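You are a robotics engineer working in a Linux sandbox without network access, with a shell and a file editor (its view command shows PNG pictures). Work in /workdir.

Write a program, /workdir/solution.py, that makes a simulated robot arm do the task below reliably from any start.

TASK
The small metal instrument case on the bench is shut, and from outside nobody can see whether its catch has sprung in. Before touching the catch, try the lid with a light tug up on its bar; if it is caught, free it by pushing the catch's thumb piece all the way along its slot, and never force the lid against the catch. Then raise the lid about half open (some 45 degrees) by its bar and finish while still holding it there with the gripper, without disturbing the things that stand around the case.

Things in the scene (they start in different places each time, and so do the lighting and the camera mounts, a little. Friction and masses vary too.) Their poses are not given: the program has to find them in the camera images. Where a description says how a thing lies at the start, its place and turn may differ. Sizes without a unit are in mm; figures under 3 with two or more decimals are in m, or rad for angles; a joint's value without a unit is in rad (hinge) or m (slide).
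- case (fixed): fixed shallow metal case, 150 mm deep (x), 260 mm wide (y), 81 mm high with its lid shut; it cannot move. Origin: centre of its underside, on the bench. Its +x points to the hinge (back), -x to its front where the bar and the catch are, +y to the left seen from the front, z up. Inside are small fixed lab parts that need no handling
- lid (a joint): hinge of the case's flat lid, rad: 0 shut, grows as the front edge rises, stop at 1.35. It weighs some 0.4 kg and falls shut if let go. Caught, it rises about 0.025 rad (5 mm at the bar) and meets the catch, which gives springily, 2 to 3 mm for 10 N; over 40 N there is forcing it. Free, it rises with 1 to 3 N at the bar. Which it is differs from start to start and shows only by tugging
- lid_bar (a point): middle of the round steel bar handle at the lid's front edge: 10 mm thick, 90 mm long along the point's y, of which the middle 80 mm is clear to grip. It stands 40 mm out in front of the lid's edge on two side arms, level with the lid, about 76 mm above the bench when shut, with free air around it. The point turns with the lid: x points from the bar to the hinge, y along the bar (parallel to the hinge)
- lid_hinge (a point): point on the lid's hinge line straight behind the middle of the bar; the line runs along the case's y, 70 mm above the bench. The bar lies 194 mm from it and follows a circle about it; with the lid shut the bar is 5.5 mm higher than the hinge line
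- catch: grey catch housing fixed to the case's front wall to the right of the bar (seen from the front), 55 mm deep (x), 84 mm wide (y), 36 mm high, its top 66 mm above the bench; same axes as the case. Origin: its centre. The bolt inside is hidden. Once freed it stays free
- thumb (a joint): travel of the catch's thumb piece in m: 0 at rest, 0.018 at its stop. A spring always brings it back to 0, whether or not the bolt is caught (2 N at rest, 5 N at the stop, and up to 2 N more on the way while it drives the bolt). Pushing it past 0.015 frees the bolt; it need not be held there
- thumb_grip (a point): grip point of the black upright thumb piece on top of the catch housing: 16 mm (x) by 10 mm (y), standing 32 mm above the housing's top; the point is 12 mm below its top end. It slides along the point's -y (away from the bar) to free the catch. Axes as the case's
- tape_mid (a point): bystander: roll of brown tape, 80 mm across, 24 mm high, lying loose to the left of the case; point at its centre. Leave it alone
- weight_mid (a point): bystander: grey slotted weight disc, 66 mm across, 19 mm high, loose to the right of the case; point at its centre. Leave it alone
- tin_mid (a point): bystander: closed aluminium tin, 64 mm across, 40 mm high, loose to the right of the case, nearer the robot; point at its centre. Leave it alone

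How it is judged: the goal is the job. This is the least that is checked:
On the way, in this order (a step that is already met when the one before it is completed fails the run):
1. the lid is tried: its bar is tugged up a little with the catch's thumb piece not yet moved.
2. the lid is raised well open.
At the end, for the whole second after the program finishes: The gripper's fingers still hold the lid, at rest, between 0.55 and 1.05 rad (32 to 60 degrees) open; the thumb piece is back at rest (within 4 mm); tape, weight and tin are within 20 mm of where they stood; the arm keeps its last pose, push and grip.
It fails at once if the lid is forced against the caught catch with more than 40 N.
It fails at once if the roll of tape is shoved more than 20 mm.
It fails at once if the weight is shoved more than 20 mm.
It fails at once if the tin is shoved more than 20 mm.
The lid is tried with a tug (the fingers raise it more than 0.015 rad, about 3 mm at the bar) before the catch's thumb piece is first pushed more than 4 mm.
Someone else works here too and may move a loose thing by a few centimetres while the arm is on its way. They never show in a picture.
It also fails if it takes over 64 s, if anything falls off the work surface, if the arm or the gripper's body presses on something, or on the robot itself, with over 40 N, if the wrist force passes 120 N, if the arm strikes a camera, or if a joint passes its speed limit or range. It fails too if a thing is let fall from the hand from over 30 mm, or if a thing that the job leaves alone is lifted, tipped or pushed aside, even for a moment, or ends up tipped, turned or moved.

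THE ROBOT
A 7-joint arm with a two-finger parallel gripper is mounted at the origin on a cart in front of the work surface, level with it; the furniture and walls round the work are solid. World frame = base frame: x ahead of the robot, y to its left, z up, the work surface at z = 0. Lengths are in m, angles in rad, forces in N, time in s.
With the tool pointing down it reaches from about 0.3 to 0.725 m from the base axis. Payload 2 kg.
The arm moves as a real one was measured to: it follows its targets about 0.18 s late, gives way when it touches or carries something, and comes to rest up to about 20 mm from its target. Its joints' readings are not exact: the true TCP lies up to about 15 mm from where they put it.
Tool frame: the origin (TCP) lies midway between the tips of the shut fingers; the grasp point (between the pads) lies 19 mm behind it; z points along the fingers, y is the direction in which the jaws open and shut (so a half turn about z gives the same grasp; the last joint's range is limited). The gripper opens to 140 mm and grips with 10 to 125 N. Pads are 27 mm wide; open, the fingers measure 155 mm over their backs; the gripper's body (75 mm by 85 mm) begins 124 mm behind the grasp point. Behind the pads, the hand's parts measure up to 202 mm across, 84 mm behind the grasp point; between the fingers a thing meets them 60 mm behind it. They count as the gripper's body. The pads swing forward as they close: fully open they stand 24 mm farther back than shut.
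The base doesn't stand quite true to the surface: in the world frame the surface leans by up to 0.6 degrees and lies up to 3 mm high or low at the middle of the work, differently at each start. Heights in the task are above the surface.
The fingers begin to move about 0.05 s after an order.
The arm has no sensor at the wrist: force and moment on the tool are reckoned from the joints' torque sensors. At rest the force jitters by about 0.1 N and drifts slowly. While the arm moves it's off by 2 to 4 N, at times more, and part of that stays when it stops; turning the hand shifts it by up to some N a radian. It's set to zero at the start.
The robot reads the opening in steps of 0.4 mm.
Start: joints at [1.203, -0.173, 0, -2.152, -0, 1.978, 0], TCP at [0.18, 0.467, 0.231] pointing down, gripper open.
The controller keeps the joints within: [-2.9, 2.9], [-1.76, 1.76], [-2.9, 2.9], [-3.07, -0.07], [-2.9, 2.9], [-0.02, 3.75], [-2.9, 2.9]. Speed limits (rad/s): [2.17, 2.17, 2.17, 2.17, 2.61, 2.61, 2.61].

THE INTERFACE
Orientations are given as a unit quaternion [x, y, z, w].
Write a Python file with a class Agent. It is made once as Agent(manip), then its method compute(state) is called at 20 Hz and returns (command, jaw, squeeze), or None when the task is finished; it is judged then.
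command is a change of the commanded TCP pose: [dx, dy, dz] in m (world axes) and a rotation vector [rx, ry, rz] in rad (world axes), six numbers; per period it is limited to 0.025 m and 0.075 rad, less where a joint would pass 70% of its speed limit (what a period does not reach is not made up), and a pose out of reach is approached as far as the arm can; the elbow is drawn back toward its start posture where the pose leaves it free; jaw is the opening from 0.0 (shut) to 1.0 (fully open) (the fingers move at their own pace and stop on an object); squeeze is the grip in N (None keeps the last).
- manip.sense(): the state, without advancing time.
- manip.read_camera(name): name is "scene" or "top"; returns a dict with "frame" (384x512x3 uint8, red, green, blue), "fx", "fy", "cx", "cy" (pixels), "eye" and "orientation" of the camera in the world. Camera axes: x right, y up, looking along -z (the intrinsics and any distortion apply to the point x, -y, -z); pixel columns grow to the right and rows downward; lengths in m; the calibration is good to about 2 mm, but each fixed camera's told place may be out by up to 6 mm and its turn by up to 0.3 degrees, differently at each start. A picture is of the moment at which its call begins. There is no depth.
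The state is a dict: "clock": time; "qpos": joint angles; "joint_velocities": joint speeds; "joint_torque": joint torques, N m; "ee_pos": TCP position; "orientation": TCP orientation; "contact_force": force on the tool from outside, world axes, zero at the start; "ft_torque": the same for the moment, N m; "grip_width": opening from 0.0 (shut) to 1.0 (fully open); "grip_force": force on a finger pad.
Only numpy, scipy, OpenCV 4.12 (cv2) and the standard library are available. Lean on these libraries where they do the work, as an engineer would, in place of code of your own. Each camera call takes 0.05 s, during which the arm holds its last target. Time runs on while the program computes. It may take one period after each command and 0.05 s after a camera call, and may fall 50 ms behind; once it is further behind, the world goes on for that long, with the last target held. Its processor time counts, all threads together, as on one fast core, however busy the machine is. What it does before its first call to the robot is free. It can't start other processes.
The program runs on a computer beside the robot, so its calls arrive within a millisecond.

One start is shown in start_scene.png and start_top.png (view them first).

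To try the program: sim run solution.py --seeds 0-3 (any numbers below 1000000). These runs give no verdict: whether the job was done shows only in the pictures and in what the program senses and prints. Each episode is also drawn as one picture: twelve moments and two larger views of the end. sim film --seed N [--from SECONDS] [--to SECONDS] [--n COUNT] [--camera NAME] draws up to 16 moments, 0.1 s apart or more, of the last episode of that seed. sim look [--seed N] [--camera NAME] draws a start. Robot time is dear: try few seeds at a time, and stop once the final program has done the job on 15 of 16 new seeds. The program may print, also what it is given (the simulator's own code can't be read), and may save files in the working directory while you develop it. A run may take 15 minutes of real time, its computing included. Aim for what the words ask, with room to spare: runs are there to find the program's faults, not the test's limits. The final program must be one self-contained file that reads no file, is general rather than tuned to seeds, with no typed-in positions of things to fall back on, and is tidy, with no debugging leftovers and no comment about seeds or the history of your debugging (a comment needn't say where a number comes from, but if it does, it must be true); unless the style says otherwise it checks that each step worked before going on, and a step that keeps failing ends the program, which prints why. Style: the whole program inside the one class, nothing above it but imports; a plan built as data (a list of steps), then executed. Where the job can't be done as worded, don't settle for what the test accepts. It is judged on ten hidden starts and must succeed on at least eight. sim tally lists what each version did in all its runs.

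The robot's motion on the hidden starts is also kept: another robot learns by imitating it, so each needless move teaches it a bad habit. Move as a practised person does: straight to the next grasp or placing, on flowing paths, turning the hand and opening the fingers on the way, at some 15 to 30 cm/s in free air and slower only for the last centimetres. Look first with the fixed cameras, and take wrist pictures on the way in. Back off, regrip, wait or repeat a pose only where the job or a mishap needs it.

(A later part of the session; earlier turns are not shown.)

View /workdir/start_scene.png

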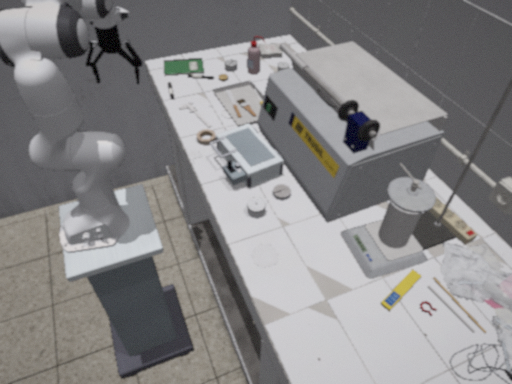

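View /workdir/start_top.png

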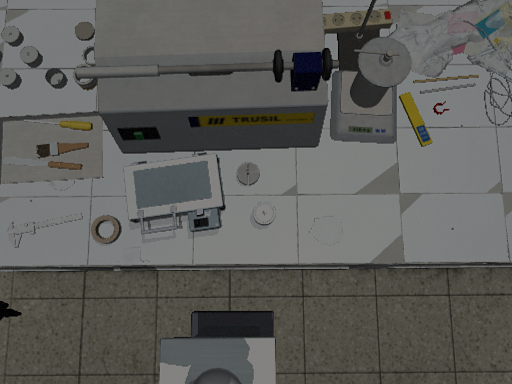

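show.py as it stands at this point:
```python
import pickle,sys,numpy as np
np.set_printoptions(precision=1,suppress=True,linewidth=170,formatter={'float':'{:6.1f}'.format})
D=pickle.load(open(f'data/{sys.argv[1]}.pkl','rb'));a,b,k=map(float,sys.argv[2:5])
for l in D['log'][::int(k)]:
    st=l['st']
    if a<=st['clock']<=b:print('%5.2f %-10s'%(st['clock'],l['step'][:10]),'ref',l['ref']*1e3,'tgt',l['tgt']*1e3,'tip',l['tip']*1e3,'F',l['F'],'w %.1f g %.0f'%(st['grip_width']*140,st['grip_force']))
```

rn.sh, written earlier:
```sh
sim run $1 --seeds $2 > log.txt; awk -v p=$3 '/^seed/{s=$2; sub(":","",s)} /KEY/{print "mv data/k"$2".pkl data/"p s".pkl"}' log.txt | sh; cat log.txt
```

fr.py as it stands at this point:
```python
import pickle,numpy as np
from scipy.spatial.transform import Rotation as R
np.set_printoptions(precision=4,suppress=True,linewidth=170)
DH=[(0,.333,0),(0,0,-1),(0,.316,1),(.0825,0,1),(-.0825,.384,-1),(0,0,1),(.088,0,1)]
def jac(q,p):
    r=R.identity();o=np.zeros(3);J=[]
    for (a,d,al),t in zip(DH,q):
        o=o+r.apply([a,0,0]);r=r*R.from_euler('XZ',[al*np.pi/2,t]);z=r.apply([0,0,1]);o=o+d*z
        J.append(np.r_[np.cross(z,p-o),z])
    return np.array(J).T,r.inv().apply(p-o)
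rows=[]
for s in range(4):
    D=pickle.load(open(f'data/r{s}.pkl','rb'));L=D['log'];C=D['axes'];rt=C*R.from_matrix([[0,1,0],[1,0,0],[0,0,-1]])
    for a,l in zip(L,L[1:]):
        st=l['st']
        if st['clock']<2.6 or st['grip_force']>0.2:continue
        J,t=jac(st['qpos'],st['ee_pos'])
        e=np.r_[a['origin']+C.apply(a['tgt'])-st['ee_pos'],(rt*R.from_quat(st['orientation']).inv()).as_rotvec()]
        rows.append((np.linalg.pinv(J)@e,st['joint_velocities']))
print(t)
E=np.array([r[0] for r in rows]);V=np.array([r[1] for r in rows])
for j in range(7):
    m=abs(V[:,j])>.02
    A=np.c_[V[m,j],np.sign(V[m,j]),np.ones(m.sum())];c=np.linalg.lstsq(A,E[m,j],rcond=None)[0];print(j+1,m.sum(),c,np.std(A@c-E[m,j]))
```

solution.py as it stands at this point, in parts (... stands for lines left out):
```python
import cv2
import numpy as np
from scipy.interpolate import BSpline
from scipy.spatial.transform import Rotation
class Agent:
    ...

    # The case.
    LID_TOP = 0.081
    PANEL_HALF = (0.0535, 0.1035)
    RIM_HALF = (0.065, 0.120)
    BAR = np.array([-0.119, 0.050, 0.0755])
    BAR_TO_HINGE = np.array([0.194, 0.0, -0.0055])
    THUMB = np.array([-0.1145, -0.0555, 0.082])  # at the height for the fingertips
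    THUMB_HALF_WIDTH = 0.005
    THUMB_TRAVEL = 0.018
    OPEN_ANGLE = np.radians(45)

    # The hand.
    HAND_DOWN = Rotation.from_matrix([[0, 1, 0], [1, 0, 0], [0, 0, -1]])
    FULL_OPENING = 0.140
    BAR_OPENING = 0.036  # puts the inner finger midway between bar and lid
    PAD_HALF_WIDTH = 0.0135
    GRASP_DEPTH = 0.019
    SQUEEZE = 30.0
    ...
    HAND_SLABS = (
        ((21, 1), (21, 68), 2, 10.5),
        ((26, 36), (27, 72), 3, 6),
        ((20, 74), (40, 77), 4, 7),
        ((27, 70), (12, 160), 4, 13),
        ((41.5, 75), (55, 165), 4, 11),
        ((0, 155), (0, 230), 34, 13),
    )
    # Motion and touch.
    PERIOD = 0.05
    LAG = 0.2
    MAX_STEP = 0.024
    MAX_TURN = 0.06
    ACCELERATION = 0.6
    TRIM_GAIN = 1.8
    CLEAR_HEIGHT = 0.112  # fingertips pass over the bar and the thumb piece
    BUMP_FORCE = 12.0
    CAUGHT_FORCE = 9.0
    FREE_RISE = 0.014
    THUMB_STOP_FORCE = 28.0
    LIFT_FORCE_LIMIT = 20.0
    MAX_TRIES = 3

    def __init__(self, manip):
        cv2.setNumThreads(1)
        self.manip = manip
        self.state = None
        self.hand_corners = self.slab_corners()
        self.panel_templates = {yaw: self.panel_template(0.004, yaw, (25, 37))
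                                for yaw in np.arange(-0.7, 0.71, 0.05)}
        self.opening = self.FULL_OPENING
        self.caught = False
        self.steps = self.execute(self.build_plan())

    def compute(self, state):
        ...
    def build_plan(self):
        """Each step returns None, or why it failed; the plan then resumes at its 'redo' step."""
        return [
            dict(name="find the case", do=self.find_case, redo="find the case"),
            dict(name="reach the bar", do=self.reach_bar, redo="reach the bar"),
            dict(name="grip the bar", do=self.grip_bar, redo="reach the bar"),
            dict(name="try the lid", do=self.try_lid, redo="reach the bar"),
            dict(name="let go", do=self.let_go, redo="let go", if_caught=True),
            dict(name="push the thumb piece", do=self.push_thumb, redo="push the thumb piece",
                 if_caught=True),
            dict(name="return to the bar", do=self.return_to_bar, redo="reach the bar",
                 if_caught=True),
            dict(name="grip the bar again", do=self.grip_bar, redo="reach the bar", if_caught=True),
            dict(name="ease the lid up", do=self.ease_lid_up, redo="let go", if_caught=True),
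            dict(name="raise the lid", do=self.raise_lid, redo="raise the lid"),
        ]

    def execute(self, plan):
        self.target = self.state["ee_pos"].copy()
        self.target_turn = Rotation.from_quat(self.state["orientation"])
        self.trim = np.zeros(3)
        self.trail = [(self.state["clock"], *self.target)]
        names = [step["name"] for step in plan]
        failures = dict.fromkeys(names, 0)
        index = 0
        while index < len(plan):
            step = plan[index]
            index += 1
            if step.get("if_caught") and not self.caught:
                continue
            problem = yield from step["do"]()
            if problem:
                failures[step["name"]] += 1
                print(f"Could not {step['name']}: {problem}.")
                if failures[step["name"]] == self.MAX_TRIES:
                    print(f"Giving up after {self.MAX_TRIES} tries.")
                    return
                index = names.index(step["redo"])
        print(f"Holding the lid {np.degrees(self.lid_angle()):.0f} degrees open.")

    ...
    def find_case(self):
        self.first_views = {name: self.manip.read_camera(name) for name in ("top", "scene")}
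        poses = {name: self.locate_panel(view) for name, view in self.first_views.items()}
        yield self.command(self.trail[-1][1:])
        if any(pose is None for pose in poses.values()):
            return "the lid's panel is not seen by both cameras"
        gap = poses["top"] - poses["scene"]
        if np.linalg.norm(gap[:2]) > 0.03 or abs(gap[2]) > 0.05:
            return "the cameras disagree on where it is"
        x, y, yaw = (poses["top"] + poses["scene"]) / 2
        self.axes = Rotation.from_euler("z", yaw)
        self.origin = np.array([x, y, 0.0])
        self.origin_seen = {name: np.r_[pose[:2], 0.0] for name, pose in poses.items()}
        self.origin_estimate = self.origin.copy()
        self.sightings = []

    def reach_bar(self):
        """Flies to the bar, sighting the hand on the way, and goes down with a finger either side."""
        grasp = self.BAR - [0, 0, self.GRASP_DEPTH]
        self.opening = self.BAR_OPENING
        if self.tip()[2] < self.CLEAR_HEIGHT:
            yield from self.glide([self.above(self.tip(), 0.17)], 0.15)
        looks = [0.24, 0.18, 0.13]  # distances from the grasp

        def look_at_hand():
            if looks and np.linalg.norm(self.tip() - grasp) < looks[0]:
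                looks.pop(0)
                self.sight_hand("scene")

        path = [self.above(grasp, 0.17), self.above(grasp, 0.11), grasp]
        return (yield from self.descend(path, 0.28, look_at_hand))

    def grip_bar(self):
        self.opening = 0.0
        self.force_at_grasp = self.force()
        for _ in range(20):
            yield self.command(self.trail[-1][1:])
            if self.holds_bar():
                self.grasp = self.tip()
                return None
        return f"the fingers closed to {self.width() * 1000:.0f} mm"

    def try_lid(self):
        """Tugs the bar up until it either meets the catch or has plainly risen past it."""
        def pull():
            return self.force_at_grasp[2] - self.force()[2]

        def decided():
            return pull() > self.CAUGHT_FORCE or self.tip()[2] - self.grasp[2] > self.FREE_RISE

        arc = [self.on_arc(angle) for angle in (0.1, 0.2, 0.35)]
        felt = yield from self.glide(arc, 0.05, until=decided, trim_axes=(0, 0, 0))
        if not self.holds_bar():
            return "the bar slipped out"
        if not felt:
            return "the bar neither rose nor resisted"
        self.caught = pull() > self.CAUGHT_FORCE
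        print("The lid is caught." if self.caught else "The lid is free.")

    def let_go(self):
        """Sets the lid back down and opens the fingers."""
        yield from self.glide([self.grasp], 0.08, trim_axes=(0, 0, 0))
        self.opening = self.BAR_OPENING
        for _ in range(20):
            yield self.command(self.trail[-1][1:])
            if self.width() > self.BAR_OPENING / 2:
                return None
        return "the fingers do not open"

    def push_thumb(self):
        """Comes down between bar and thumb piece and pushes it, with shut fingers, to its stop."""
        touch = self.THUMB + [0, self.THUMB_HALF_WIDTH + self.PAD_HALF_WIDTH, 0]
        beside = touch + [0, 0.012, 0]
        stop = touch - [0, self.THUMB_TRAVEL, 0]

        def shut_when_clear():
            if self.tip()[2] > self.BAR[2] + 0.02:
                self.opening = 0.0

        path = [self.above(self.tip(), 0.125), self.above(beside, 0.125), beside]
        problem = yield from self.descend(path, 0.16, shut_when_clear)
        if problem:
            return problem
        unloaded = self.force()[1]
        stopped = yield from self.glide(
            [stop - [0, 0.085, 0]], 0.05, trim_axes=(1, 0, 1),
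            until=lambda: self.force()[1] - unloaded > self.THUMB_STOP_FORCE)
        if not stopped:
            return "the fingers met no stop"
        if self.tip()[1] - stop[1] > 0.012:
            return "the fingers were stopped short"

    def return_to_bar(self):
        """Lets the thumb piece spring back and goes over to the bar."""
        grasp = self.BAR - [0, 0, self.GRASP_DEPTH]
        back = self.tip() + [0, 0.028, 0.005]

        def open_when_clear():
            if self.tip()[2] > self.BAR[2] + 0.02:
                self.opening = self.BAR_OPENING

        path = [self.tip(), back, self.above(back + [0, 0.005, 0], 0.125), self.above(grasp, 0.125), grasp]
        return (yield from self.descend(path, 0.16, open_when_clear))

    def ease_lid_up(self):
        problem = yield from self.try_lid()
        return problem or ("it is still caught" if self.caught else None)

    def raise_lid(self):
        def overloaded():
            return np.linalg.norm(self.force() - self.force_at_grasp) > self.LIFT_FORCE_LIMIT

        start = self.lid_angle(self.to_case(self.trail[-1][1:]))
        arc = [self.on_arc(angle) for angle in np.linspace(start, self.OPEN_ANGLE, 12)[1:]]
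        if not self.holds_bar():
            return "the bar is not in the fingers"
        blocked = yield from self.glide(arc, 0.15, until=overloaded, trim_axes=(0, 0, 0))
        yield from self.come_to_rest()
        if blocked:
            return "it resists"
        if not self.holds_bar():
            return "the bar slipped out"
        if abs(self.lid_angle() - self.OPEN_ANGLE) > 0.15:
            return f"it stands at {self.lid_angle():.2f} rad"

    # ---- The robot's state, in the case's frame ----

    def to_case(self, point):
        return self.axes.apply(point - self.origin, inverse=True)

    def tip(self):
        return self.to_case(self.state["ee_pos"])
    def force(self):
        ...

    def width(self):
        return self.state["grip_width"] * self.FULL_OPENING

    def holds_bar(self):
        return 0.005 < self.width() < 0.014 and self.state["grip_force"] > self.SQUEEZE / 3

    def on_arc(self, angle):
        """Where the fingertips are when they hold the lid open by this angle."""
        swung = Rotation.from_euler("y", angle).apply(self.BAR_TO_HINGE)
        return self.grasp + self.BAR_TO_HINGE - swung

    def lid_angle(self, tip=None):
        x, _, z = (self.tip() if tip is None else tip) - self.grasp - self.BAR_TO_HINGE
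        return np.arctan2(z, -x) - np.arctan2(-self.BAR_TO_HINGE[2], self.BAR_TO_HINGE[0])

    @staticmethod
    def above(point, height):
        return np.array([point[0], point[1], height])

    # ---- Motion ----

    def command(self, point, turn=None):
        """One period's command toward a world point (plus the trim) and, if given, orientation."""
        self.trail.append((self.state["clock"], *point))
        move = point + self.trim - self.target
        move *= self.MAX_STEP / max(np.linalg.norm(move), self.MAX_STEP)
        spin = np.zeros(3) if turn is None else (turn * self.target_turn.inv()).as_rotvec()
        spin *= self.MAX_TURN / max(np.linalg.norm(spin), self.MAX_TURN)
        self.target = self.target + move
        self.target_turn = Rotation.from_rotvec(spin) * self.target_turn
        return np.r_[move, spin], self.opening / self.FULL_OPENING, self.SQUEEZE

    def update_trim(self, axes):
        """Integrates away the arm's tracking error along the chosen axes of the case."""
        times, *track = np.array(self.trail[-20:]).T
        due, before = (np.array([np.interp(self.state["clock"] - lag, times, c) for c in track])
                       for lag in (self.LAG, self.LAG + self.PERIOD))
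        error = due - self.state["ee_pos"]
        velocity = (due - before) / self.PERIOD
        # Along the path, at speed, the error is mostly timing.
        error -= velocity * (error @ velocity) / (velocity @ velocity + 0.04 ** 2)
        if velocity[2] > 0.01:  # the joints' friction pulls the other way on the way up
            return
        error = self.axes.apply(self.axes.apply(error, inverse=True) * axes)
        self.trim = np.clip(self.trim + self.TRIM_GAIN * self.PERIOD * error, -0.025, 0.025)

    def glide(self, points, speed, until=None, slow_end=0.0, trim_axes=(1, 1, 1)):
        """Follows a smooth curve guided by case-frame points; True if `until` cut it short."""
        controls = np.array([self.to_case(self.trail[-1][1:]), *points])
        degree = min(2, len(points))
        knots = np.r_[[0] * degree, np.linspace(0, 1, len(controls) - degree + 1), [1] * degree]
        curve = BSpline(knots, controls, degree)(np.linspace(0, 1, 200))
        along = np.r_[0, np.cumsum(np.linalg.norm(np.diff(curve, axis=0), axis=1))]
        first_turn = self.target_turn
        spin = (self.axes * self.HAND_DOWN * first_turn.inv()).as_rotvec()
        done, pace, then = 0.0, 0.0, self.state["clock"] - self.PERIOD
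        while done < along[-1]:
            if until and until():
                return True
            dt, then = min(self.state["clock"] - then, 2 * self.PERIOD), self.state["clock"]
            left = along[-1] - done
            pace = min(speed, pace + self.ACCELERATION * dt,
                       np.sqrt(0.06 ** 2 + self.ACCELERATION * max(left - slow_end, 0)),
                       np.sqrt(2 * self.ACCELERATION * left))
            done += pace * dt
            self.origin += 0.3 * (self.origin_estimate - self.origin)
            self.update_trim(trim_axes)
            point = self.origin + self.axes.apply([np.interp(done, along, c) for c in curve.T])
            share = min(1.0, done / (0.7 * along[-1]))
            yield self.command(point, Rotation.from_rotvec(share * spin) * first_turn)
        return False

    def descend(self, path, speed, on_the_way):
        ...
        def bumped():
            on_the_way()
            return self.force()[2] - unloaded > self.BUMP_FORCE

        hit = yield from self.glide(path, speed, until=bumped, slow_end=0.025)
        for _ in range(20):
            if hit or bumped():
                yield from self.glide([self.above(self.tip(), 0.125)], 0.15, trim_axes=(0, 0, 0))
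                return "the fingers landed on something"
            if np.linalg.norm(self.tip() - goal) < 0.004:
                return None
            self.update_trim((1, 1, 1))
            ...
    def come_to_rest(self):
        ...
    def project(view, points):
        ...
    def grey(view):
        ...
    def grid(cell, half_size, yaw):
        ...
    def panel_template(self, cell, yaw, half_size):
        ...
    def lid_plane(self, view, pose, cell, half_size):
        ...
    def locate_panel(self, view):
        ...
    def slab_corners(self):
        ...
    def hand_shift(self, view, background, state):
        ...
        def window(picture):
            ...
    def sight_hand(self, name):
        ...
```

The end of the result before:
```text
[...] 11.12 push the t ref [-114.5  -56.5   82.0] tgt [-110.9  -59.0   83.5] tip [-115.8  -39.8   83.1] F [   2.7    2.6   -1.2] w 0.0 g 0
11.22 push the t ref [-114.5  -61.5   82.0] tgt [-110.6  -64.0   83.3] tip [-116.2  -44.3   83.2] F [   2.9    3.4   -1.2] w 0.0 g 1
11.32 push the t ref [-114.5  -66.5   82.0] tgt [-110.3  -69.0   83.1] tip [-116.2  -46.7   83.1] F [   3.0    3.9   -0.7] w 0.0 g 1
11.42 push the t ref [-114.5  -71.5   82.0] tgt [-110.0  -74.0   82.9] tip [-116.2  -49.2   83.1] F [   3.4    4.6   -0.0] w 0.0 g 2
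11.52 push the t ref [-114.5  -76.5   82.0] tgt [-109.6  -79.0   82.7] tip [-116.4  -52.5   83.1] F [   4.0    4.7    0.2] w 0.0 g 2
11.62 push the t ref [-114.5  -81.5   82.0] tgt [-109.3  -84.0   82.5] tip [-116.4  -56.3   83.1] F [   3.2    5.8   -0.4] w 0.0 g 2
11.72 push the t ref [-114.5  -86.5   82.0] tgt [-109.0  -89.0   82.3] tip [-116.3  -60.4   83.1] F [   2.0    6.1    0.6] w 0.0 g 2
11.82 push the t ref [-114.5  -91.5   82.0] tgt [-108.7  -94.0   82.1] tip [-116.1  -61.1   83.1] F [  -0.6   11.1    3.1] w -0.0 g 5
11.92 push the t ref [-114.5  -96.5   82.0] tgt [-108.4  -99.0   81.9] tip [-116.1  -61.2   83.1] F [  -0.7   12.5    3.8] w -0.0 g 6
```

```bash
cd /workdir; python - <<'E'
s=open('solution.py').read()
a=s.index("    def let_go(self):");b=s.index("    def return_to_bar")
s=s[:a]+'''    def let_go(self):
        """Sets the lid back down and opens the fingers."""
        yield from self.glide(self.arc_to(0.0), 0.12, trim=False)
        self.opening = self.BAR_OPENING
        for _ in range(20):
            yield self.hold()
            if self.width() > self.BAR_OPENING / 2:
                return None
        return "the fingers do not open"

    def push_thumb(self):
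        """Comes down between bar and thumb piece and pushes it, with shut fingers, to its stop."""
        beside = self.THUMB_SIDE + [0, self.PAD_HALF_WIDTH + self.thumb_gaps[0], 0]

        def shut_when_clear():
            if self.tip()[2] > self.BAR[2] + 0.02:
                self.opening = 0.0

        path = [self.above(self.tip()), self.above(beside), beside]
        problem = yield from self.descend(path, 0.16, shut_when_clear)
        if problem:
            self.thumb_gaps = np.roll(self.thumb_gaps, -1)
            return problem

        unloaded = self.force()[1]
        touching = []

        def at_stop():
            """The bolt can resist as firmly as the stop does, so the travel must be there too."""
            travel = touching[0] - touching[-1] if touching else 0.0
            return travel > self.THUMB_FREEING_TRAVEL and self.force()[1] - unloaded > self.THUMB_STOP_FORCE

        def finished():
            if self.state["grip_force"] > self.TOUCH_FORCE:
                touching.append(self.tip()[1])
            missed = not touching and beside[1] - self.tip()[1] > 0.035
            return at_stop() or missed or self.force()[1] - unloaded > self.THUMB_FORCE_LIMIT

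        # The arm is soft: to press firmly its target has to run far ahead of the fingers.
        yield from self.glide([beside - [0, 0.16, 0]], 0.07, until=finished, trim=False)
        if not at_stop():
            yield from self.glide([beside], 0.15, trim=False)
            return "it did not go all the way" if touching else "the fingers missed it"

'''+s[b:]
a=s.index("    def raise_lid(self):");b=s.index("    # ---- The robot's state")
s=s[:a]+'''    def raise_lid(self):
        def overloaded():
            return np.linalg.norm(self.force() - self.force_at_grasp) > self.LIFT_FORCE_LIMIT

        arc = self.arc_to(self.OPEN_ANGLE + self.SAG_ANGLE)
        if (yield from self.glide(arc, 0.16, until=overloaded, trim=False)):
            return "it resists"
        yield from self.come_to_rest()
        if not self.holds_bar():
            return "the bar slipped out"
        if abs(self.lid_angle(self.tip()) - self.OPEN_ANGLE) > 0.15:
            return f"it stands at {self.lid_angle(self.tip()):.2f} rad"

'''+s[b:]
a=s.index("    def on_arc(");b=s.index("    # ---- Motion")
s=s[:a]+'''    def arc_to(self, angle):
        """The fingertips' way round the hinge, from the present goal to a lid angle."""
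        angles = np.linspace(self.lid_angle(self.to_case(self.goal())), angle, 12)[1:]
        swung = Rotation.from_rotvec(np.outer(angles, [0, 1, 0])).apply(self.BAR_TO_HINGE)
        return self.grasp + self.BAR_TO_HINGE - swung

    def lid_angle(self, tip):
        x, _, z = tip - self.grasp - self.BAR_TO_HINGE
        return np.arctan2(z, -x) - np.arctan2(-self.BAR_TO_HINGE[2], self.BAR_TO_HINGE[0])

    def above(self, point, extra=0.0):
        return np.array([point[0], point[1], self.CLEAR_HEIGHT + extra])

'''+s[b:]
def rep(x,y):
    global s
    assert x in s,x
    s=s.replace(x,y)
rep("self.command(self.trail[-1][1:])","self.hold()")
rep("self.to_case(self.trail[-1][1:])","self.to_case(self.goal())")
rep('''    def command(self, point''','''    def goal(self):
        """The world point the fingertips were last sent to."""
        return np.array(self.trail[-1][1:])

    def hold(self):
        return self.command(self.goal())

    def command(self, point''')
rep("""    THUMB = np.array([-0.1145, -0.0555, 0.082])  # at the height for the fingertips
    THUMB_HALF_WIDTH = 0.005
    THUMB_TRAVEL = 0.018
""","""    THUMB_SIDE = np.array([-0.1145, -0.0505, 0.082])  # middle of the face that is pushed
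    THUMB_FREEING_TRAVEL = 0.015
""")
rep("CLEAR_HEIGHT = 0.112","CLEAR_HEIGHT = 0.125")
rep("    THUMB_STOP_FORCE = 28.0\n","    TOUCH_FORCE = 0.6\n    THUMB_STOP_FORCE = 9.0\n    THUMB_FORCE_LIMIT = 33.0\n    SAG_ANGLE = 0.06  # the arm gives way under the lid\n")
rep("        self.caught = False\n","        self.caught = False\n        self.thumb_gaps = np.array([0.012, 0.019, 0.005])  # where to come down: first choice, then others\n")
rep('do=self.raise_lid, redo="raise the lid"','do=self.raise_lid, redo="reach the bar"')
rep("{np.degrees(self.lid_angle()):.0f}","{np.degrees(self.lid_angle(self.tip())):.0f}")
rep("""        self.opening = self.BAR_OPENING
        if self.tip()[2] < self.CLEAR_HEIGHT:
            yield from self.glide([self.above(self.tip(), 0.17)], 0.15)
""","""        if self.holds_bar():
            yield from self.let_go()
        self.opening = self.BAR_OPENING
        if self.tip()[2] < self.CLEAR_HEIGHT:
            yield from self.glide([self.above(self.tip(), 0.045)], 0.15)
""")
rep("[self.above(grasp, 0.17), self.above(grasp, 0.11), grasp]","[self.above(grasp, 0.045), self.above(grasp, -0.015), grasp]")
rep("""                self.grasp = self.tip()
""","""                # Closing has centred the hand on the bar, which pins down the case's x.
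                self.origin += self.axes.apply([self.tip()[0] - self.BAR[0], 0, 0])
                self.origin_estimate = self.origin.copy()
                self.grasp = self.tip()
""")
rep("""        arc = [self.on_arc(angle) for angle in (0.1, 0.2, 0.35)]
        felt = yield from self.glide(arc, 0.05, until=decided, trim_axes=(0, 0, 0))""","""        felt = yield from self.glide(self.arc_to(0.35), 0.05, until=decided, trim=False)""")
rep("self.above(back + [0, 0.005, 0], 0.125), self.above(grasp, 0.125)","self.above(back + [0, 0.005, 0]), self.above(grasp)")
rep("[self.above(self.tip(), 0.125)], 0.15, trim_axes=(0, 0, 0)","[self.above(self.tip())], 0.15, trim=False")
rep("def update_trim(self, axes):","def update_trim(self):")
rep("tracking error along the chosen axes of the case.","tracking error.")
rep("""        error = self.axes.apply(self.axes.apply(error, inverse=True) * axes)
""","")
rep("trim_axes=(1, 1, 1)","trim=True");rep("            self.update_trim(trim_axes)","            if trim:\n                self.update_trim()");rep("self.update_trim((1, 1, 1))","self.update_trim()")
rep("""            yield self.hold()
            if np.abs(self.state["joint_velocities"]).max() < 0.02:
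""","""            before = self.tip()
            yield self.hold()
            if np.linalg.norm(self.tip() - before) < 0.0002:
""")
open('solution.py','w').write(s)
E
cat > thumb.py <<'E'
import pickle,sys,numpy as np
for s in sys.argv[1:]:
    L=pickle.load(open(f'data/r{s}.pkl','rb'))['log']
    P=[l for l in L if l['step'].startswith(('push','return')) and l['st']['grip_width']<.01 and l['st']['grip_force']>.6]
    if P:print(s,'touch y %.1f'%(P[0]['tip'][1]*1e3),' '.join('%.1f:%.0f'%((P[0]['tip'][1]-l['tip'][1])*1e3,2*l['st']['grip_force']) for l in P[:40]))
    for step in('reach','push','return'):
        P=[l for l in L if l['step'].startswith(step)]
        for a,b in zip(P,P[1:]):
            h=.1 if step=='push' else .083
            if a['tip'][2]>h>=b['tip'][2]:print('    entry',step,np.round(b['tip']*1e3,1))
E
cat solution.py devtail.py > dev.py; sh rn.sh dev.py 3-8 r | grep -v -e sight -e KEY -e drawn -e find; python thumb.py 3 4 5 6 7 8
```

```text
seed 3: ran (6.75 s, 0.2 s of it while the program computed)
  peaks (forces smoothed over 0.04 s; joint_speed as a share of its limit): {'wrist_N': 6.29, 'joint_speed': 0.43}
  printed:
     3.05 reach the bar          [-118.2   49.5   60.0] F [ 0.0 -0.7 -1.3] w 36.0 trim [ 4.7  2.3 -1.5]
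     3.25 grip the bar           [-119.0   49.0   56.2] F [-3.8 -1.9  7.4] w 7.9 trim [ 4.7  2.3 -1.5]
    The lid is free.
     4.15 try the lid            [-118.0   48.8   72.1] F [-3.3 -1.2 -4.4] w 7.9 trim [ 4.7  2.3 -1.5]
     5.45 raise the lid          [-61.3  46.1 194.6] F [-6.0 -1.1  0.7] w 7.9 trim [ 4.7  2.3 -1.5]
    Holding the lid 45 degrees open.
seed 4: ran (7.17 s, 0.22 s of it while the program computed)
  peaks (forces smoothed over 0.04 s; joint_speed as a share of its limit): {'wrist_N': 9.42, 'joint_speed': 0.32}
  printed:
     3.52 reach the bar          [-116.6   49.6   59.5] F [2.9 1.5 0.6] w 36.0 trim [ 5.6  1.0 -1.4]
     3.72 grip the bar           [-119.0   49.1   56.0] F [ 0.4 -1.4 -0.0] w 8.3 trim [ 5.6  1.0 -1.4]
    The lid is free.
     4.62 try the lid            [-117.7   49.3   71.3] F [-0.7 -0.5 -3.6] w 8.3 trim [ 5.6  1.0 -1.4]
     5.87 raise the lid          [-58.8  47.3 193.3] F [-3.7  0.0  0.7] w 8.3 trim [ 5.6  1.0 -1.4]
    Holding the lid 45 degrees open.
seed 5: ran (7.17 s, 0.23 s of it while the program computed)
  peaks (forces smoothed over 0.04 s; joint_speed as a share of its limit): {'wrist_N': 8.68, 'joint_speed': 0.34}
  printed:
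     3.52 reach the bar          [-117.9   48.6   58.8] F [ 0.2 -1.1 -1.4] w 36.0 trim [ 5.3  0.6 -1.3]
     3.73 grip the bar           [-119.0   48.7   56.8] F [-1.4 -2.1  0.1] w 8.3 trim [ 5.3  0.6 -1.3]
    The lid is free.
     4.58 try the lid            [-118.0   48.3   71.1] F [-1.2 -1.2 -1.8] w 8.3 trim [ 5.3  0.6 -1.3]
     5.88 raise the lid          [-59.8  44.9 194.5] F [-4.6 -3.4  2.5] w 7.9 trim [ 5.3  0.6 -1.3]
    Holding the lid 45 degrees open.
seed 6: ran (15.97 s, 0.22 s of it while the program computed)
  peaks (forces smoothed over 0.04 s; joint_speed as a share of its limit): {'wrist_N': 33.65, 'joint_speed': 0.34}
  printed:
     4.12 reach the bar          [-118.9   47.0   58.3] F [-1.2  0.9  0.2] w 36.0 trim [ 6.4 -2.1 -0.9]
     4.32 grip the bar           [-119.0   48.1   56.2] F [-5.2  1.2  0.1] w 8.3 trim [ 6.4 -2.1 -0.9]
    The lid is caught.
     5.07 try the lid            [-118.4   48.1   63.5] F [-4.1  0.6 -9.4] w 8.3 trim [ 6.4 -2.1 -0.9]
     5.62 let go                 [-118.8   48.1   57.4] F [-1.5 -0.4  1.1] w 18.2 trim [ 6.4 -2.1 -0.9]
     9.37 push the thumb piece   [-114.3  -63.2   83.1] F [-4.6 28.2  7.9] w 0.0 trim [11.2 -3.4  0.2]
    12.27 return to the bar      [-120.9   49.6   59.9] F [-2.7 -0.4  0.8] w 36.0 trim [ 4.7 -1.8  0.5]
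    12.47 grip the bar again     [-119.0   50.0   58.3] F [-5.3 -0.3 10.3] w 8.3 trim [ 4.7 -1.8  0.5]
    The lid is free.
    13.37 ease the lid up        [-117.8   49.5   74.6] F [-4.1 -0.6 -2.7] w 8.3 trim [ 4.7 -1.8  0.5]
    14.67 raise the lid          [-57.6  47.4 197.7] F [-7.1 -0.2  2.4] w 8.3 trim [ 4.7 -1.8  0.5]
    Holding the lid 46 degrees open.
seed 7: ran (6.91 s, 0.21 s of it while the program computed)
  peaks (forces smoothed over 0.04 s; joint_speed as a share of its limit): {'wrist_N': 9.77, 'joint_speed': 0.42}
  printed:
     3.26 reach the bar          [-117.4   49.0   59.4] F [0.1 0.5 0.0] w 36.0 trim [ 5.5  1.8 -1.0]
     3.46 grip the bar           [-119.0   48.8   56.3] F [-1.7  0.5 -1.3] w 8.3 trim [ 5.5  1.8 -1.0]
    The lid is free.
     4.36 try the lid            [-117.9   48.7   72.0] F [-2.8 -0.9 -3.7] w 8.3 trim [ 5.5  1.8 -1.0]
     5.61 raise the lid          [-63.0  45.6 192.0] F [-7.2  0.5 -0.0] w 8.3 trim [ 5.5  1.8 -1.0]
    Holding the lid 44 degrees open.
seed 8: ran (14.55 s, 0.2 s of it while the program computed)
  peaks (forces smoothed over 0.04 s; joint_speed as a share of its limit): {'wrist_N': 30.31, 'joint_speed': 0.37}
  printed:
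     3.50 reach the bar          [-118.0   48.3   59.1] F [ 1.6 -0.2  0.1] w 36.0 trim [ 5.8  0.5 -1.2]
     3.70 grip the bar           [-119.0   48.4   56.4] F [ 1.0  0.6 -1.4] w 8.3 trim [ 5.8  0.5 -1.2]
    The lid is caught.
     4.45 try the lid            [-118.4   48.3   64.1] F [  3.3   1.6 -11.1] w 8.3 trim [ 5.8  0.5 -1.2]
     5.00 let go                 [-119.0   48.2   57.9] F [2.0 1.3 0.4] w 18.2 trim [ 5.8  0.5 -1.2]
     8.30 push the thumb piece   [-119.1  -55.6   81.8] F [-3.0 13.0 -0.2] w 0.0 trim [ 5.8 -0.0 -0.6]
    10.90 return to the bar      [-121.7   48.3   58.5] F [ 2.6 -1.0  0.2] w 36.0 trim [5.6 1.9 1.0]
    11.10 grip the bar again     [-119.0   49.3   58.4] F [ 2.3 -2.3  0.4] w 8.3 trim [5.6 1.9 1.0]
    The lid is free.
    11.95 ease the lid up        [-118.0   49.0   72.4] F [-0.0 -2.1 -4.1] w 8.3 trim [5.6 1.9 1.0]
    13.25 raise the lid          [-57.8  46.8 197.8] F [-2.9 -1.4 -0.3] w 7.9 trim [5.6 1.9 1.0]
    Holding the lid 46 degrees open.
6 run
    entry reach [-120.1   50.1   82.6]
    entry reach [-116.1   51.6   82.2]
    entry reach [-117.1   50.2   79.4]
6 touch y -45.0 0.0:2 2.8:3 5.0:6 5.2:6 5.4:7 5.5:8 5.7:9 6.0:10 6.1:11 6.4:12 6.5:13 6.8:15 7.0:16 7.2:17 7.4:18 7.6:19 7.8:20 8.0:21 8.2:22 8.4:23 8.6:24 8.8:25 9.0:26 9.2:27 9.4:28 9.6:29 9.8:30 10.6:31 14.4:6 18.2:30 18.4:33 18.4:34 18.3:34 18.3:33 18.1:32 17.9:31 17.9:30 17.7:29 17.6:28 17.3:25
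    entry reach [-116.3   49.2   81.8]
    entry push [-122.9  -23.1   98.3]
    entry return [-114.7  -61.8   82.9]
    entry return [-119.5   32.6   80.6]
    entry reach [-117.5   50.9   81.4]
8 touch y -39.8 0.0:2 2.4:3 4.3:3 5.8:7 5.9:7 6.1:8 6.4:9 6.5:10 6.8:11 7.1:13 7.3:14 7.5:15 7.8:16 8.0:17 8.3:18 8.5:19 8.8:21 9.0:22 9.3:23 9.5:24 9.8:25 10.0:26 10.3:27 10.9:27 11.8:29 15.8:6 19.3:28 19.5:32 19.5:31 19.4:30 19.2:27 19.1:26 19.0:25 18.8:23 18.6:21 18.4:19 18.1:16 17.9:13 17.7:10 17.5:7
    entry reach [-117.    49.6   81.1]
    entry push [-118.8  -24.4   98.7]
    entry return [-124.5   36.2   81.8]
```

```bash
cd /workdir; cat > pa.py <<'E'


class Agent(Agent):
    def build_plan(s):
        return [dict(name="find",do=s.find_case,redo="find"),dict(name="p",do=s.probe,redo="p")]
    def settle(s,n=14):
        for _ in range(n):
            s.update_trim();yield s.hold()
    def probe(s):
        s.opening=.036;s.grasp=s.BAR
        yield from s.glide([[-.1145,0,.16]],.28);s.sight_hand('scene');yield from s.settle(6);s.sight_hand('scene')
        if MODE=='A':
            yield from s.glide([[-.1145,-.025,.125]],.1);yield from s.settle(6)
            s.cur='push';print((yield from s.push_thumb()))
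        else:
            yield from s.glide([[-.1145,-.0555,.125]],.1);yield from s.settle(8)
            yield from s.glide([[-.1145,-.0555,.078]],.06);yield from s.settle(8);s.opening=0;s.SQUEEZE=60
            for _ in range(10):yield s.hold()
            s.cur='push';f=s.force()[1];y=s.tip()[1]
            yield from s.glide([[-.1145,-.2,.078]],.04,trim=False,until=lambda:s.force()[1]-f>33 or y-s.tip()[1]>.0165)
        for _ in range(4):yield s.hold()
E
for m in A B; do (cat solution.py devtail.py pa.py; echo "MODE='$m'") > dev2.py; sh rn.sh dev2.py 8 $m | head -3; python show.py ${m}8 0 99 2 | grep push | tail -36 | cut -c1-6,48-; done
```

```text
seed 8: ran (8.15 s, 0.2 s of it while the program computed)
  peaks (forces smoothed over 0.04 s; joint_speed as a share of its limit): {'wrist_N': 31.23, 'joint_speed': 0.36}
  printed:
 4.05  [-105.6  -25.2  124.0] tip [-112.2  -27.3  125.1] F [   2.0    0.3   -0.2] w 36.0 g 0
 4.15  [-106.6  -24.4  118.0] tip [-112.1  -25.9  125.0] F [   1.5    0.3   -0.6] w 26.1 g 0
 4.25  [-107.3  -24.2  108.4] tip [-111.8  -25.1  125.3] F [   1.7    0.5   -0.0] w 2.0 g 0
 4.35  [-107.8  -24.3  101.7] tip [-111.3  -24.6  123.2] F [   2.4    0.3    0.7] w 0.0 g 0
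 4.45  [-108.3  -24.4   95.5] tip [-111.7  -24.3  116.8] F [   2.9    0.3    0.5] w 0.0 g 0
 4.55  [-108.6  -24.5   89.2] tip [-113.0  -24.3  108.5] F [   1.3    0.6    0.5] w 0.0 g 0
 4.65  [-108.8  -24.6   83.0] tip [-114.0  -24.4  100.6] F [   1.1    0.1    0.9] w 0.0 g 0
 4.75  [-108.8  -24.7   80.0] tip [-114.4  -24.6   93.6] F [   1.8    1.4    0.4] w 0.0 g 0
 4.85  [-108.8  -24.8   79.8] tip [-114.5  -24.6   87.3] F [   2.3    1.3   -0.6] w 0.0 g 0
 4.95  [-108.8  -29.3   79.8] tip [-115.0  -24.9   82.5] F [   2.3    0.8    0.4] w 0.0 g 0
 5.05  [-108.8  -36.3   79.8] tip [-115.2  -25.4   80.3] F [   1.7    1.0    0.7] w 0.0 g 0
 5.15  [-108.8  -43.3   79.8] tip [-115.5  -27.4   79.8] F [   2.6    1.1    0.8] w 0.0 g 0
 5.25  [-108.8  -50.3   79.8] tip [-116.5  -32.4   79.9] F [   2.8    1.2    0.7] w 0.0 g 0
 5.35  [-108.8  -57.3   79.8] tip [-117.9  -39.1   80.0] F [   2.8    0.9   -1.0] w -0.0 g 1
 5.45  [-108.8  -64.3   79.8] tip [-117.9  -43.2   80.1] F [   3.1    3.3    0.3] w -0.0 g 1
 5.55  [-108.8  -71.3   79.8] tip [-117.7  -44.7   80.1] F [   1.6    7.5    2.7] w -0.0 g 3
 5.65  [-108.8  -78.3   79.8] tip [-117.8  -45.0   80.2] F [   1.6    9.4    1.8] w -0.0 g 4
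 5.75  [-108.8  -85.3   79.8] tip [-117.7  -45.6   80.3] F [   0.2   11.6    3.0] w -0.0 g 6
 5.85  [-108.8  -92.3   79.8] tip [-117.7  -46.0   80.4] F [  -0.5   13.7    3.8] w -0.0 g 7
 5.95  [-108.8  -99.3   79.8] tip [-117.7  -46.5   80.5] F [  -0.0   16.0    4.2] w -0.0 g 8
 6.05  [-108.8 -106.3   79.8] tip [-117.8  -46.9   80.6] F [  -0.5   17.3    4.0] w -0.0 g 9
 6.15  [-108.8 -113.3   79.8] tip [-117.9  -47.4   80.7] F [  -0.1   19.3    4.0] w -0.0 g 10
 6.25  [-108.8 -120.3   79.8] tip [-118.0  -47.9   80.8] F [   0.1   21.5    4.0] w -0.0 g 11
 6.35  [-108.8 -127.3   79.8] tip [-118.1  -48.4   80.9] F [   0.1   24.8    4.5] w -0.0 g 12
 6.45  [-108.8 -134.3   79.8] tip [-118.3  -48.8   80.9] F [   0.3   26.9    4.4] w -0.0 g 14
 6.55  [-108.8 -141.3   79.8] tip [-118.4  -50.2   81.1] F [   0.0   27.4    4.6] w -0.0 g 14
 6.65  [-108.8 -144.8   79.8] tip [-118.4  -58.1   81.2] F [   1.1   30.7    0.9] w 0.0 g 15
 6.75  [-108.8 -144.8   79.8] tip [-118.5  -58.1   81.2] F [  -0.1   30.6    5.2] w 0.0 g 16
 6.85  [-108.8 -144.8   79.8] tip [-118.6  -58.1   81.2] F [  -0.3   30.3    5.1] w 0.0 g 16
seed 8: ran (10.0 s, 0.2 s of it while the program computed)
  peaks (forces smoothed over 0.04 s; joint_speed as a share of its limit): {'wrist_N': 27.9, 'joint_speed': 0.36}
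  printed:
 6.15  [-108.3  -59.1   77.1] tip [-117.2  -56.1   77.4] F [  -0.3   -0.7    1.2] w 13.1 g 60
 6.25  [-108.3  -63.1   77.1] tip [-117.3  -56.2   77.4] F [  -0.0   -0.2    0.8] w 13.1 g 60
 6.35  [-108.3  -67.1   77.1] tip [-117.3  -56.3   77.4] F [   0.6    1.6   -0.1] w 13.1 g 60
 6.45  [-108.3  -71.1   77.1] tip [-117.4  -57.2   77.4] F [   1.3    2.0   -0.5] w 13.1 g 60
 6.55  [-108.3  -75.1   77.1] tip [-117.4  -59.6   77.4] F [   1.3    1.5   -0.2] w 13.1 g 60
 6.65  [-108.3  -79.1   77.1] tip [-117.5  -62.4   77.4] F [   1.3    3.6   -0.4] w 13.1 g 60
 6.75  [-108.3  -83.1   77.1] tip [-117.6  -62.7   77.3] F [   1.8    4.8   -0.5] w 13.1 g 60
 6.85  [-108.3  -87.1   77.1] tip [-117.7  -62.9   77.3] F [   2.2    5.9   -0.4] w 13.1 g 60
 6.95  [-108.3  -91.1   77.1] tip [-117.7  -63.2   77.3] F [   2.9    7.2   -0.4] w 13.1 g 60
 7.05  [-108.3  -95.1   77.1] tip [-117.7  -63.5   77.3] F [   2.0    9.6    0.6] w 13.1 g 60
 7.15  [-108.3  -99.1   77.1] tip [-117.6  -63.8   77.3] F [   1.2   10.9    1.4] w 13.1 g 60
 7.25  [-108.3 -103.1   77.1] tip [-117.6  -64.2   77.3] F [   0.9   12.1    2.0] w 13.1 g 60
 7.35  [-108.3 -107.1   77.1] tip [-117.5  -64.5   77.4] F [  -0.0   13.6    3.0] w 13.1 g 60
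 7.45  [-108.3 -111.1   77.1] tip [-117.5  -64.8   77.3] F [  -0.4   15.0    4.0] w 13.1 g 60
 7.55  [-108.3 -115.1   77.1] tip [-117.6  -65.1   77.3] F [  -0.6   16.3    4.5] w 13.1 g 60
 7.65  [-108.3 -119.1   77.1] tip [-117.7  -65.4   77.3] F [  -0.5   18.2    4.8] w 13.1 g 60
 7.75  [-108.3 -123.1   77.1] tip [-117.7  -65.7   77.3] F [  -0.5   19.5    4.9] w 13.1 g 60
 7.85  [-108.3 -127.1   77.1] tip [-117.7  -66.1   77.3] F [  -0.9   21.1    5.2] w 13.1 g 60
 7.95  [-108.3 -131.1   77.1] tip [-117.6  -66.4   77.4] F [  -0.7   21.9    5.0] w 13.1 g 60
 8.05  [-108.3 -135.1   77.1] tip [-117.7  -66.7   77.3] F [  -1.0   22.9    5.8] w 13.1 g 60
 8.15  [-108.3 -139.1   77.1] tip [-117.7  -67.0   77.3] F [  -1.2   23.8    5.8] w 13.1 g 60
 8.25  [-108.3 -143.1   77.1] tip [-117.8  -67.3   77.3] F [  -1.3   25.3    5.3] w 13.1 g 60
 8.35  [-108.3 -147.1   77.1] tip [-117.8  -67.7   77.3] F [  -1.5   26.0    6.0] w 13.1 g 60
 8.45  [-108.3 -151.1   77.1] tip [-117.8  -69.3   77.3] F [  -3.3   22.7    1.0] w 13.1 g 60
 8.55  [-108.3 -151.1   77.1] tip [-118.1  -76.9   77.2] F [  -0.7   28.4    6.4] w 13.1 g 60
 8.65  [-108.3 -151.1   77.1] tip [-118.0  -76.8   77.2] F [  -2.0   26.9    6.4] w 13.1 g 60
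```

```bash
cd /workdir; python show.py r6 5.5 7.8 2;python show.py r6 9.2 12.6 2; python - <<'E'
import pickle,numpy as np
for s in (3,4,5,6,7,8):
    D=pickle.load(open(f'data/r{s}.pkl','rb'));L=D['log'];a=[l for l in L if l['step']=='reach the bar'][-1];b=[l for l in L if l['step']=='try the lid'][0]
    print(s,D['axes'].inv().apply(b['origin']-a['origin'])*1e3)
L=pickle.load(open(f'data/r6.pkl','rb'))['log']
print([(round(b['st']['clock'],2),round(float(np.linalg.norm(b['st']['ee_pos']-a['st']['ee_pos'])/(b['st']['clock']-a['st']['clock'])),2)) for a,b in zip(L[:75],L[1:])])
E
```

```text
 5.52 let go     ref [-119.0   48.1   56.2] tgt [-112.7   45.6   55.3] tip [-118.9   48.1   60.3] F [  -2.2    1.1   -0.5] w 8.3 g 30
 5.62 push the t ref [-119.0   48.1   57.7] tgt [-112.8   45.6   56.8] tip [-118.8   48.1   57.4] F [  -1.5   -0.4    1.1] w 18.2 g 0
 5.72 push the t ref [-119.0   47.9   65.2] tgt [-112.8   45.5   64.3] tip [-118.6   47.5   56.1] F [  -1.1   -0.1    0.9] w 35.6 g 0
 5.82 push the t ref [-118.9   46.9   78.7] tgt [-112.7   44.5   77.8] tip [-118.8   47.1   55.9] F [  -1.8    0.0    0.7] w 36.0 g 0
 5.92 push the t ref [-118.7   44.0   94.4] tgt [-112.5   41.7   93.5] tip [-118.3   46.9   56.7] F [  -1.8   -0.1   -0.2] w 36.0 g 0
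 6.02 push the t ref [-118.3   38.2  109.2] tgt [-112.1   35.8  108.4] tip [-114.5   46.0   62.1] F [  -2.4    1.0   -1.8] w 36.0 g 0
 6.12 push the t ref [-117.6   27.4  120.8] tgt [-111.4   25.0  119.9] tip [-111.6   44.3   73.5] F [  -2.0    1.3   -1.2] w 36.0 g 0
 6.22 push the t ref [-116.7   12.2  125.0] tgt [-110.5    9.8  124.1] tip [-109.8   40.1   89.2] F [  -0.7    1.8   -0.1] w 36.0 g 0
 6.32 push the t ref [-115.8   -3.2  122.8] tgt [-109.6   -5.5  121.9] tip [-108.3   31.9  105.2] F [  -1.0    2.3    0.6] w 36.0 g 0
 6.42 push the t ref [-115.1  -14.0  116.2] tgt [-109.0  -16.4  115.3] tip [-107.6   18.9  116.6] F [  -3.2   -0.0    1.2] w 13.5 g 0
 6.52 push the t ref [-114.8  -19.7  108.6] tgt [-110.1  -22.3  108.4] tip [-108.6    3.4  121.2] F [  -2.9    0.6    0.5] w 0.0 g 0
 6.62 push the t ref [-114.7  -22.2  102.6] tgt [-110.7  -25.0  102.5] tip [-112.8   -9.6  119.3] F [  -0.8   -0.2    0.3] w 0.0 g 0
 6.72 push the t ref [-114.6  -23.7   96.8] tgt [-110.2  -26.4   96.5] tip [-118.4  -18.0  112.9] F [  -0.6   -0.2    0.1] w 0.0 g 0
 6.82 push the t ref [-114.5  -24.6   90.8] tgt [-108.9  -27.2   90.4] tip [-122.5  -21.9  105.4] F [  -1.7    0.9   -0.1] w 0.0 g 0
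 6.92 push the t ref [-114.5  -25.0   84.8] tgt [-107.4  -27.7   84.3] tip [-122.9  -23.1   98.3] F [  -2.2    0.6    0.6] w 0.0 g 0
 7.02 push the t ref [-114.5  -25.0   82.0] tgt [-106.1  -27.9   81.4] tip [-121.5  -23.0   91.7] F [  -2.5    0.8    1.3] w 0.0 g 0
 7.12 push the t ref [-114.5  -25.0   82.0] tgt [-105.1  -28.3   81.4] tip [-119.6  -22.8   85.8] F [  -2.7    0.5    0.7] w 0.0 g 0
 7.22 push the t ref [-114.5  -25.0   82.0] tgt [-104.3  -28.6   81.5] tip [-118.4  -22.9   81.1] F [  -2.6   -0.4    1.3] w 0.0 g 0
 7.32 push the t ref [-114.5  -25.0   82.0] tgt [-103.7  -29.0   81.9] tip [-117.4  -23.3   79.0] F [  -2.4    0.7    1.6] w 0.0 g 0
 7.42 push the t ref [-114.5  -26.5   82.0] tgt [-103.5  -30.6   82.2] tip [-116.0  -24.2   79.0] F [  -1.9    0.2    1.1] w 0.0 g 0
 7.52 push the t ref [-114.5  -33.0   82.0] tgt [-103.5  -37.1   82.2] tip [-114.7  -25.1   79.8] F [  -1.9    0.1    1.0] w 0.0 g 0
 7.62 push the t ref [-114.5  -40.0   82.0] tgt [-103.5  -44.1   82.2] tip [-113.7  -26.6   80.7] F [  -1.8    0.7    1.0] w 0.0 g 0
 7.72 push the t ref [-114.5  -47.0   82.0] tgt [-103.5  -51.1   82.2] tip [-113.4  -30.7   81.5] F [  -1.2    1.8    1.5] w 0.0 g 0
 9.22 push the t ref [-114.5 -152.0   82.0] tgt [-103.5 -156.1   82.2] tip [-114.9  -54.8   82.9] F [  -5.1   30.3    7.8] w 0.0 g 15
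 9.32 push the t ref [-114.5 -159.0   82.0] tgt [-103.5 -163.1   82.2] tip [-114.5  -59.4   83.0] F [  -5.1   13.9    0.3] w 0.0 g 3
 9.42 return to  ref [-114.5 -154.5   82.1] tgt [-103.6 -162.4   82.1] tip [-114.4  -63.4   83.2] F [  -4.3   30.7    8.1] w 0.0 g 16
 9.52 return to  ref [-114.5 -144.0   82.2] tgt [-103.5 -156.1   82.0] tip [-114.6  -63.3   83.2] F [  -4.9   30.9    9.5] w 0.0 g 17
 9.62 return to  ref [-114.4 -128.5   82.4] tgt [-103.5 -148.6   82.1] tip [-114.5  -63.1   83.2] F [  -5.4   29.3   10.5] w 0.0 g 16
 9.72 return to  ref [-114.4 -112.5   82.7] tgt [-103.4 -134.6   82.4] tip [-114.4  -62.9   83.2] F [  -6.7   27.7   10.5] w 0.0 g 15
 9.82 return to  ref [-114.3  -96.5   83.1] tgt [-103.4 -119.4   82.7] tip [-114.3  -62.5   83.1] F [  -8.3   25.0   11.7] w 0.0 g 14
 9.92 return to  ref [-114.3  -80.5   83.5] tgt [-103.3 -104.0   83.3] tip [-114.8  -61.9   83.0] F [  -5.8   19.5    7.9] w 0.0 g 11
10.02 return to  ref [-114.3  -64.5   84.2] tgt [-103.1  -88.4   84.2] tip [-114.7  -61.7   82.9] F [  -5.9   16.4    8.7] w 0.0 g 9
10.12 return to  ref [-114.3  -48.6   85.7] tgt [-103.1  -72.7   85.9] tip [-114.5  -61.3   82.6] F [  -6.7   12.4    8.2] w 0.0 g 6
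10.22 return to  ref [-114.3  -36.2   94.9] tgt [-103.1  -60.4   95.4] tip [-114.1  -61.1   82.4] F [  -5.8    6.6    5.7] w 0.0 g 3
10.32 return to  ref [-114.3  -31.8  110.2] tgt [-103.1  -56.0  110.7] tip [-113.1  -59.4   82.1] F [  -5.8    3.7    2.6] w 0.0 g 2
10.42 return to  ref [-114.9  -20.2  120.6] tgt [-103.7  -44.5  121.1] tip [-112.0  -52.6   83.6] F [  -4.7    2.6   -2.1] w 0.0 g 1
10.52 return to  ref [-115.8   -4.7  124.3] tgt [-104.6  -28.9  124.8] tip [-106.8  -47.5   91.1] F [  -3.0    2.7   -1.6] w 0.0 g 1
10.62 return to  ref [-116.7   11.2  125.0] tgt [-105.5  -13.0  125.5] tip [-100.2  -43.4  102.7] F [  -2.1    0.1    0.7] w 0.0 g 0
10.72 return to  ref [-117.6   26.6  121.2] tgt [-106.5    2.4  121.7] tip [ -95.7  -36.3  113.7] F [  -2.9   -1.1    1.8] w 22.2 g 0
10.82 return to  ref [-118.3   38.3  110.5] tgt [-108.9   14.1  111.5] tip [ -95.0  -22.8  119.7] F [  -1.0   -0.7    1.2] w 36.0 g 0
10.92 return to  ref [-118.7   44.5   97.9] tgt [-112.7   21.0  100.6] tip [ -97.9   -5.2  119.5] F [  -2.0   -0.9    1.6] w 36.0 g 0
11.02 return to  ref [-118.8   47.3   87.3] tgt [-115.6   26.0   92.3] tip [-102.9   11.1  113.4] F [  -3.0    0.9    1.0] w 36.0 g 0
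11.12 return to  ref [-118.9   48.6   79.8] tgt [-117.8   30.5   86.1] tip [-107.6   21.7  103.0] F [  -1.5    0.1    1.0] w 36.0 g 0
11.22 return to  ref [-119.0   49.3   73.8] tgt [-119.1   34.4   80.8] tip [-113.0   27.5   92.0] F [  -0.5   -0.0    0.7] w 36.0 g 0
11.32 return to  ref [-119.0   49.7   67.8] tgt [-119.6   37.9   75.1] tip [-117.8   31.2   83.7] F [  -1.8    0.2    0.4] w 36.0 g 0
11.42 return to  ref [-119.0   49.9   61.9] tgt [-119.4   40.9   69.1] tip [-120.7   34.2   78.0] F [  -2.1   -0.6    1.3] w 36.0 g 0
11.52 return to  ref [-119.0   50.0   56.5] tgt [-118.9   43.3   63.5] tip [-122.0   37.4   73.6] F [  -1.1   -0.0    1.1] w 36.0 g 0
11.62 return to  ref [-119.0   50.0   56.5] tgt [-118.2   45.0   63.2] tip [-122.7   40.9   69.7] F [  -1.3   -0.2    0.1] w 36.0 g 0
11.72 return to  ref [-119.0   50.0   56.5] tgt [-117.5   46.2   62.6] tip [-123.2   44.1   66.2] F [  -1.7    0.1    1.4] w 36.0 g 0
11.82 return to  ref [-119.0   50.0   56.5] tgt [-116.7   46.9   61.1] tip [-123.4   46.6   64.0] F [  -1.8   -0.3    0.8] w 36.0 g 0
11.92 return to  ref [-119.0   50.0   56.5] tgt [-116.0   47.3   59.9] tip [-122.9   48.0   63.2] F [  -1.9   -0.1    1.0] w 36.0 g 0
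12.02 return to  ref [-119.0   50.0   56.5] tgt [-115.4   47.6   58.8] tip [-122.2   48.7   62.6] F [  -2.3    0.4    0.9] w 36.0 g 0
12.12 return to  ref [-119.0   50.0   56.5] tgt [-114.9   47.7   57.8] tip [-121.6   49.1   61.7] F [  -2.8   -0.3    0.8] w 36.0 g 0
12.22 return to  ref [-119.0   50.0   56.5] tgt [-114.5   47.9   57.0] tip [-121.2   49.4   60.6] F [  -3.0   -0.4    0.6] w 36.0 g 0
12.32 grip the b ref [-119.0   50.0   56.5] tgt [-114.5   47.9   57.0] tip [-120.8   49.7   59.3] F [  -2.8   -0.6    0.9] w 36.0 g 0
12.42 grip the b ref [-119.0   50.0   56.5] tgt [-114.5   47.9   57.0] tip [-120.6   50.0   58.2] F [  -2.9   -0.3    0.9] w 13.9 g 2
12.52 ease the l ref [-119.1   50.0   60.5] tgt [-114.6   47.8   61.0] tip [-119.0   49.9   58.3] F [  -4.5    0.3    7.1] w 8.3 g 29
3 [1.95584455e+00 1.29724080e-14 0.00000000e+00]
4 [-1.21491006e+00 -5.70604074e-15  0.00000000e+00]
5 [-9.08181248e-01  5.96454705e-16  0.00000000e+00]
6 [-5.02835342e+00  8.73475842e-16  0.00000000e+00]
7 [-2.00864081e+00 -5.58436741e-15  0.00000000e+00]
8 [-2.16675861e+00 -3.99253176e-15  0.00000000e+00]
[(0.42, 0.0), (0.47, 0.0), (0.52, 0.0), (0.57, 0.0), (0.62, 0.01), (0.67, 0.03), (0.72, 0.06), (0.77, 0.1), (0.82, 0.14), (0.87, 0.18), (0.92, 0.22), (0.97, 0.26), (1.02, 0.28), (1.07, 0.3), (1.12, 0.3), (1.17, 0.3), (1.22, 0.3), (1.27, 0.3), (1.32, 0.29), (1.37, 0.29), (1.42, 0.29), (1.47, 0.29), (1.52, 0.29), (1.57, 0.29), (1.62, 0.29), (1.67, 0.29), (1.72, 0.29), (1.77, 0.29), (1.82, 0.29), (1.87, 0.29), (1.92, 0.29), (1.97, 0.29), (2.02, 0.28), (2.07, 0.28), (2.12, 0.28), (2.17, 0.28), (2.22, 0.28), (2.27, 0.27), (2.32, 0.26), (2.37, 0.25), (2.42, 0.25), (2.47, 0.25), (2.57, 0.25), (2.62, 0.23), (2.67, 0.21), (2.72, 0.24), (2.77, 0.3), (2.87, 0.33), (2.92, 0.3), (2.97, 0.25), (3.07, 0.25), (3.12, 0.26), (3.17, 0.22), (3.22, 0.19), (3.27, 0.19), (3.32, 0.19), (3.37, 0.18), (3.42, 0.17), (3.47, 0.16), (3.52, 0.14), (3.57, 0.12), (3.62, 0.11), (3.67, 0.09), (3.72, 0.08), (3.77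, 0.07), (3.82, 0.06), (3.87, 0.06), (3.92, 0.05), (3.97, 0.05), (4.02, 0.05), (4.07, 0.04), (4.12, 0.03), (4.17, 0.02), (4.22, 0.01), (4.27, 0.04)]
```

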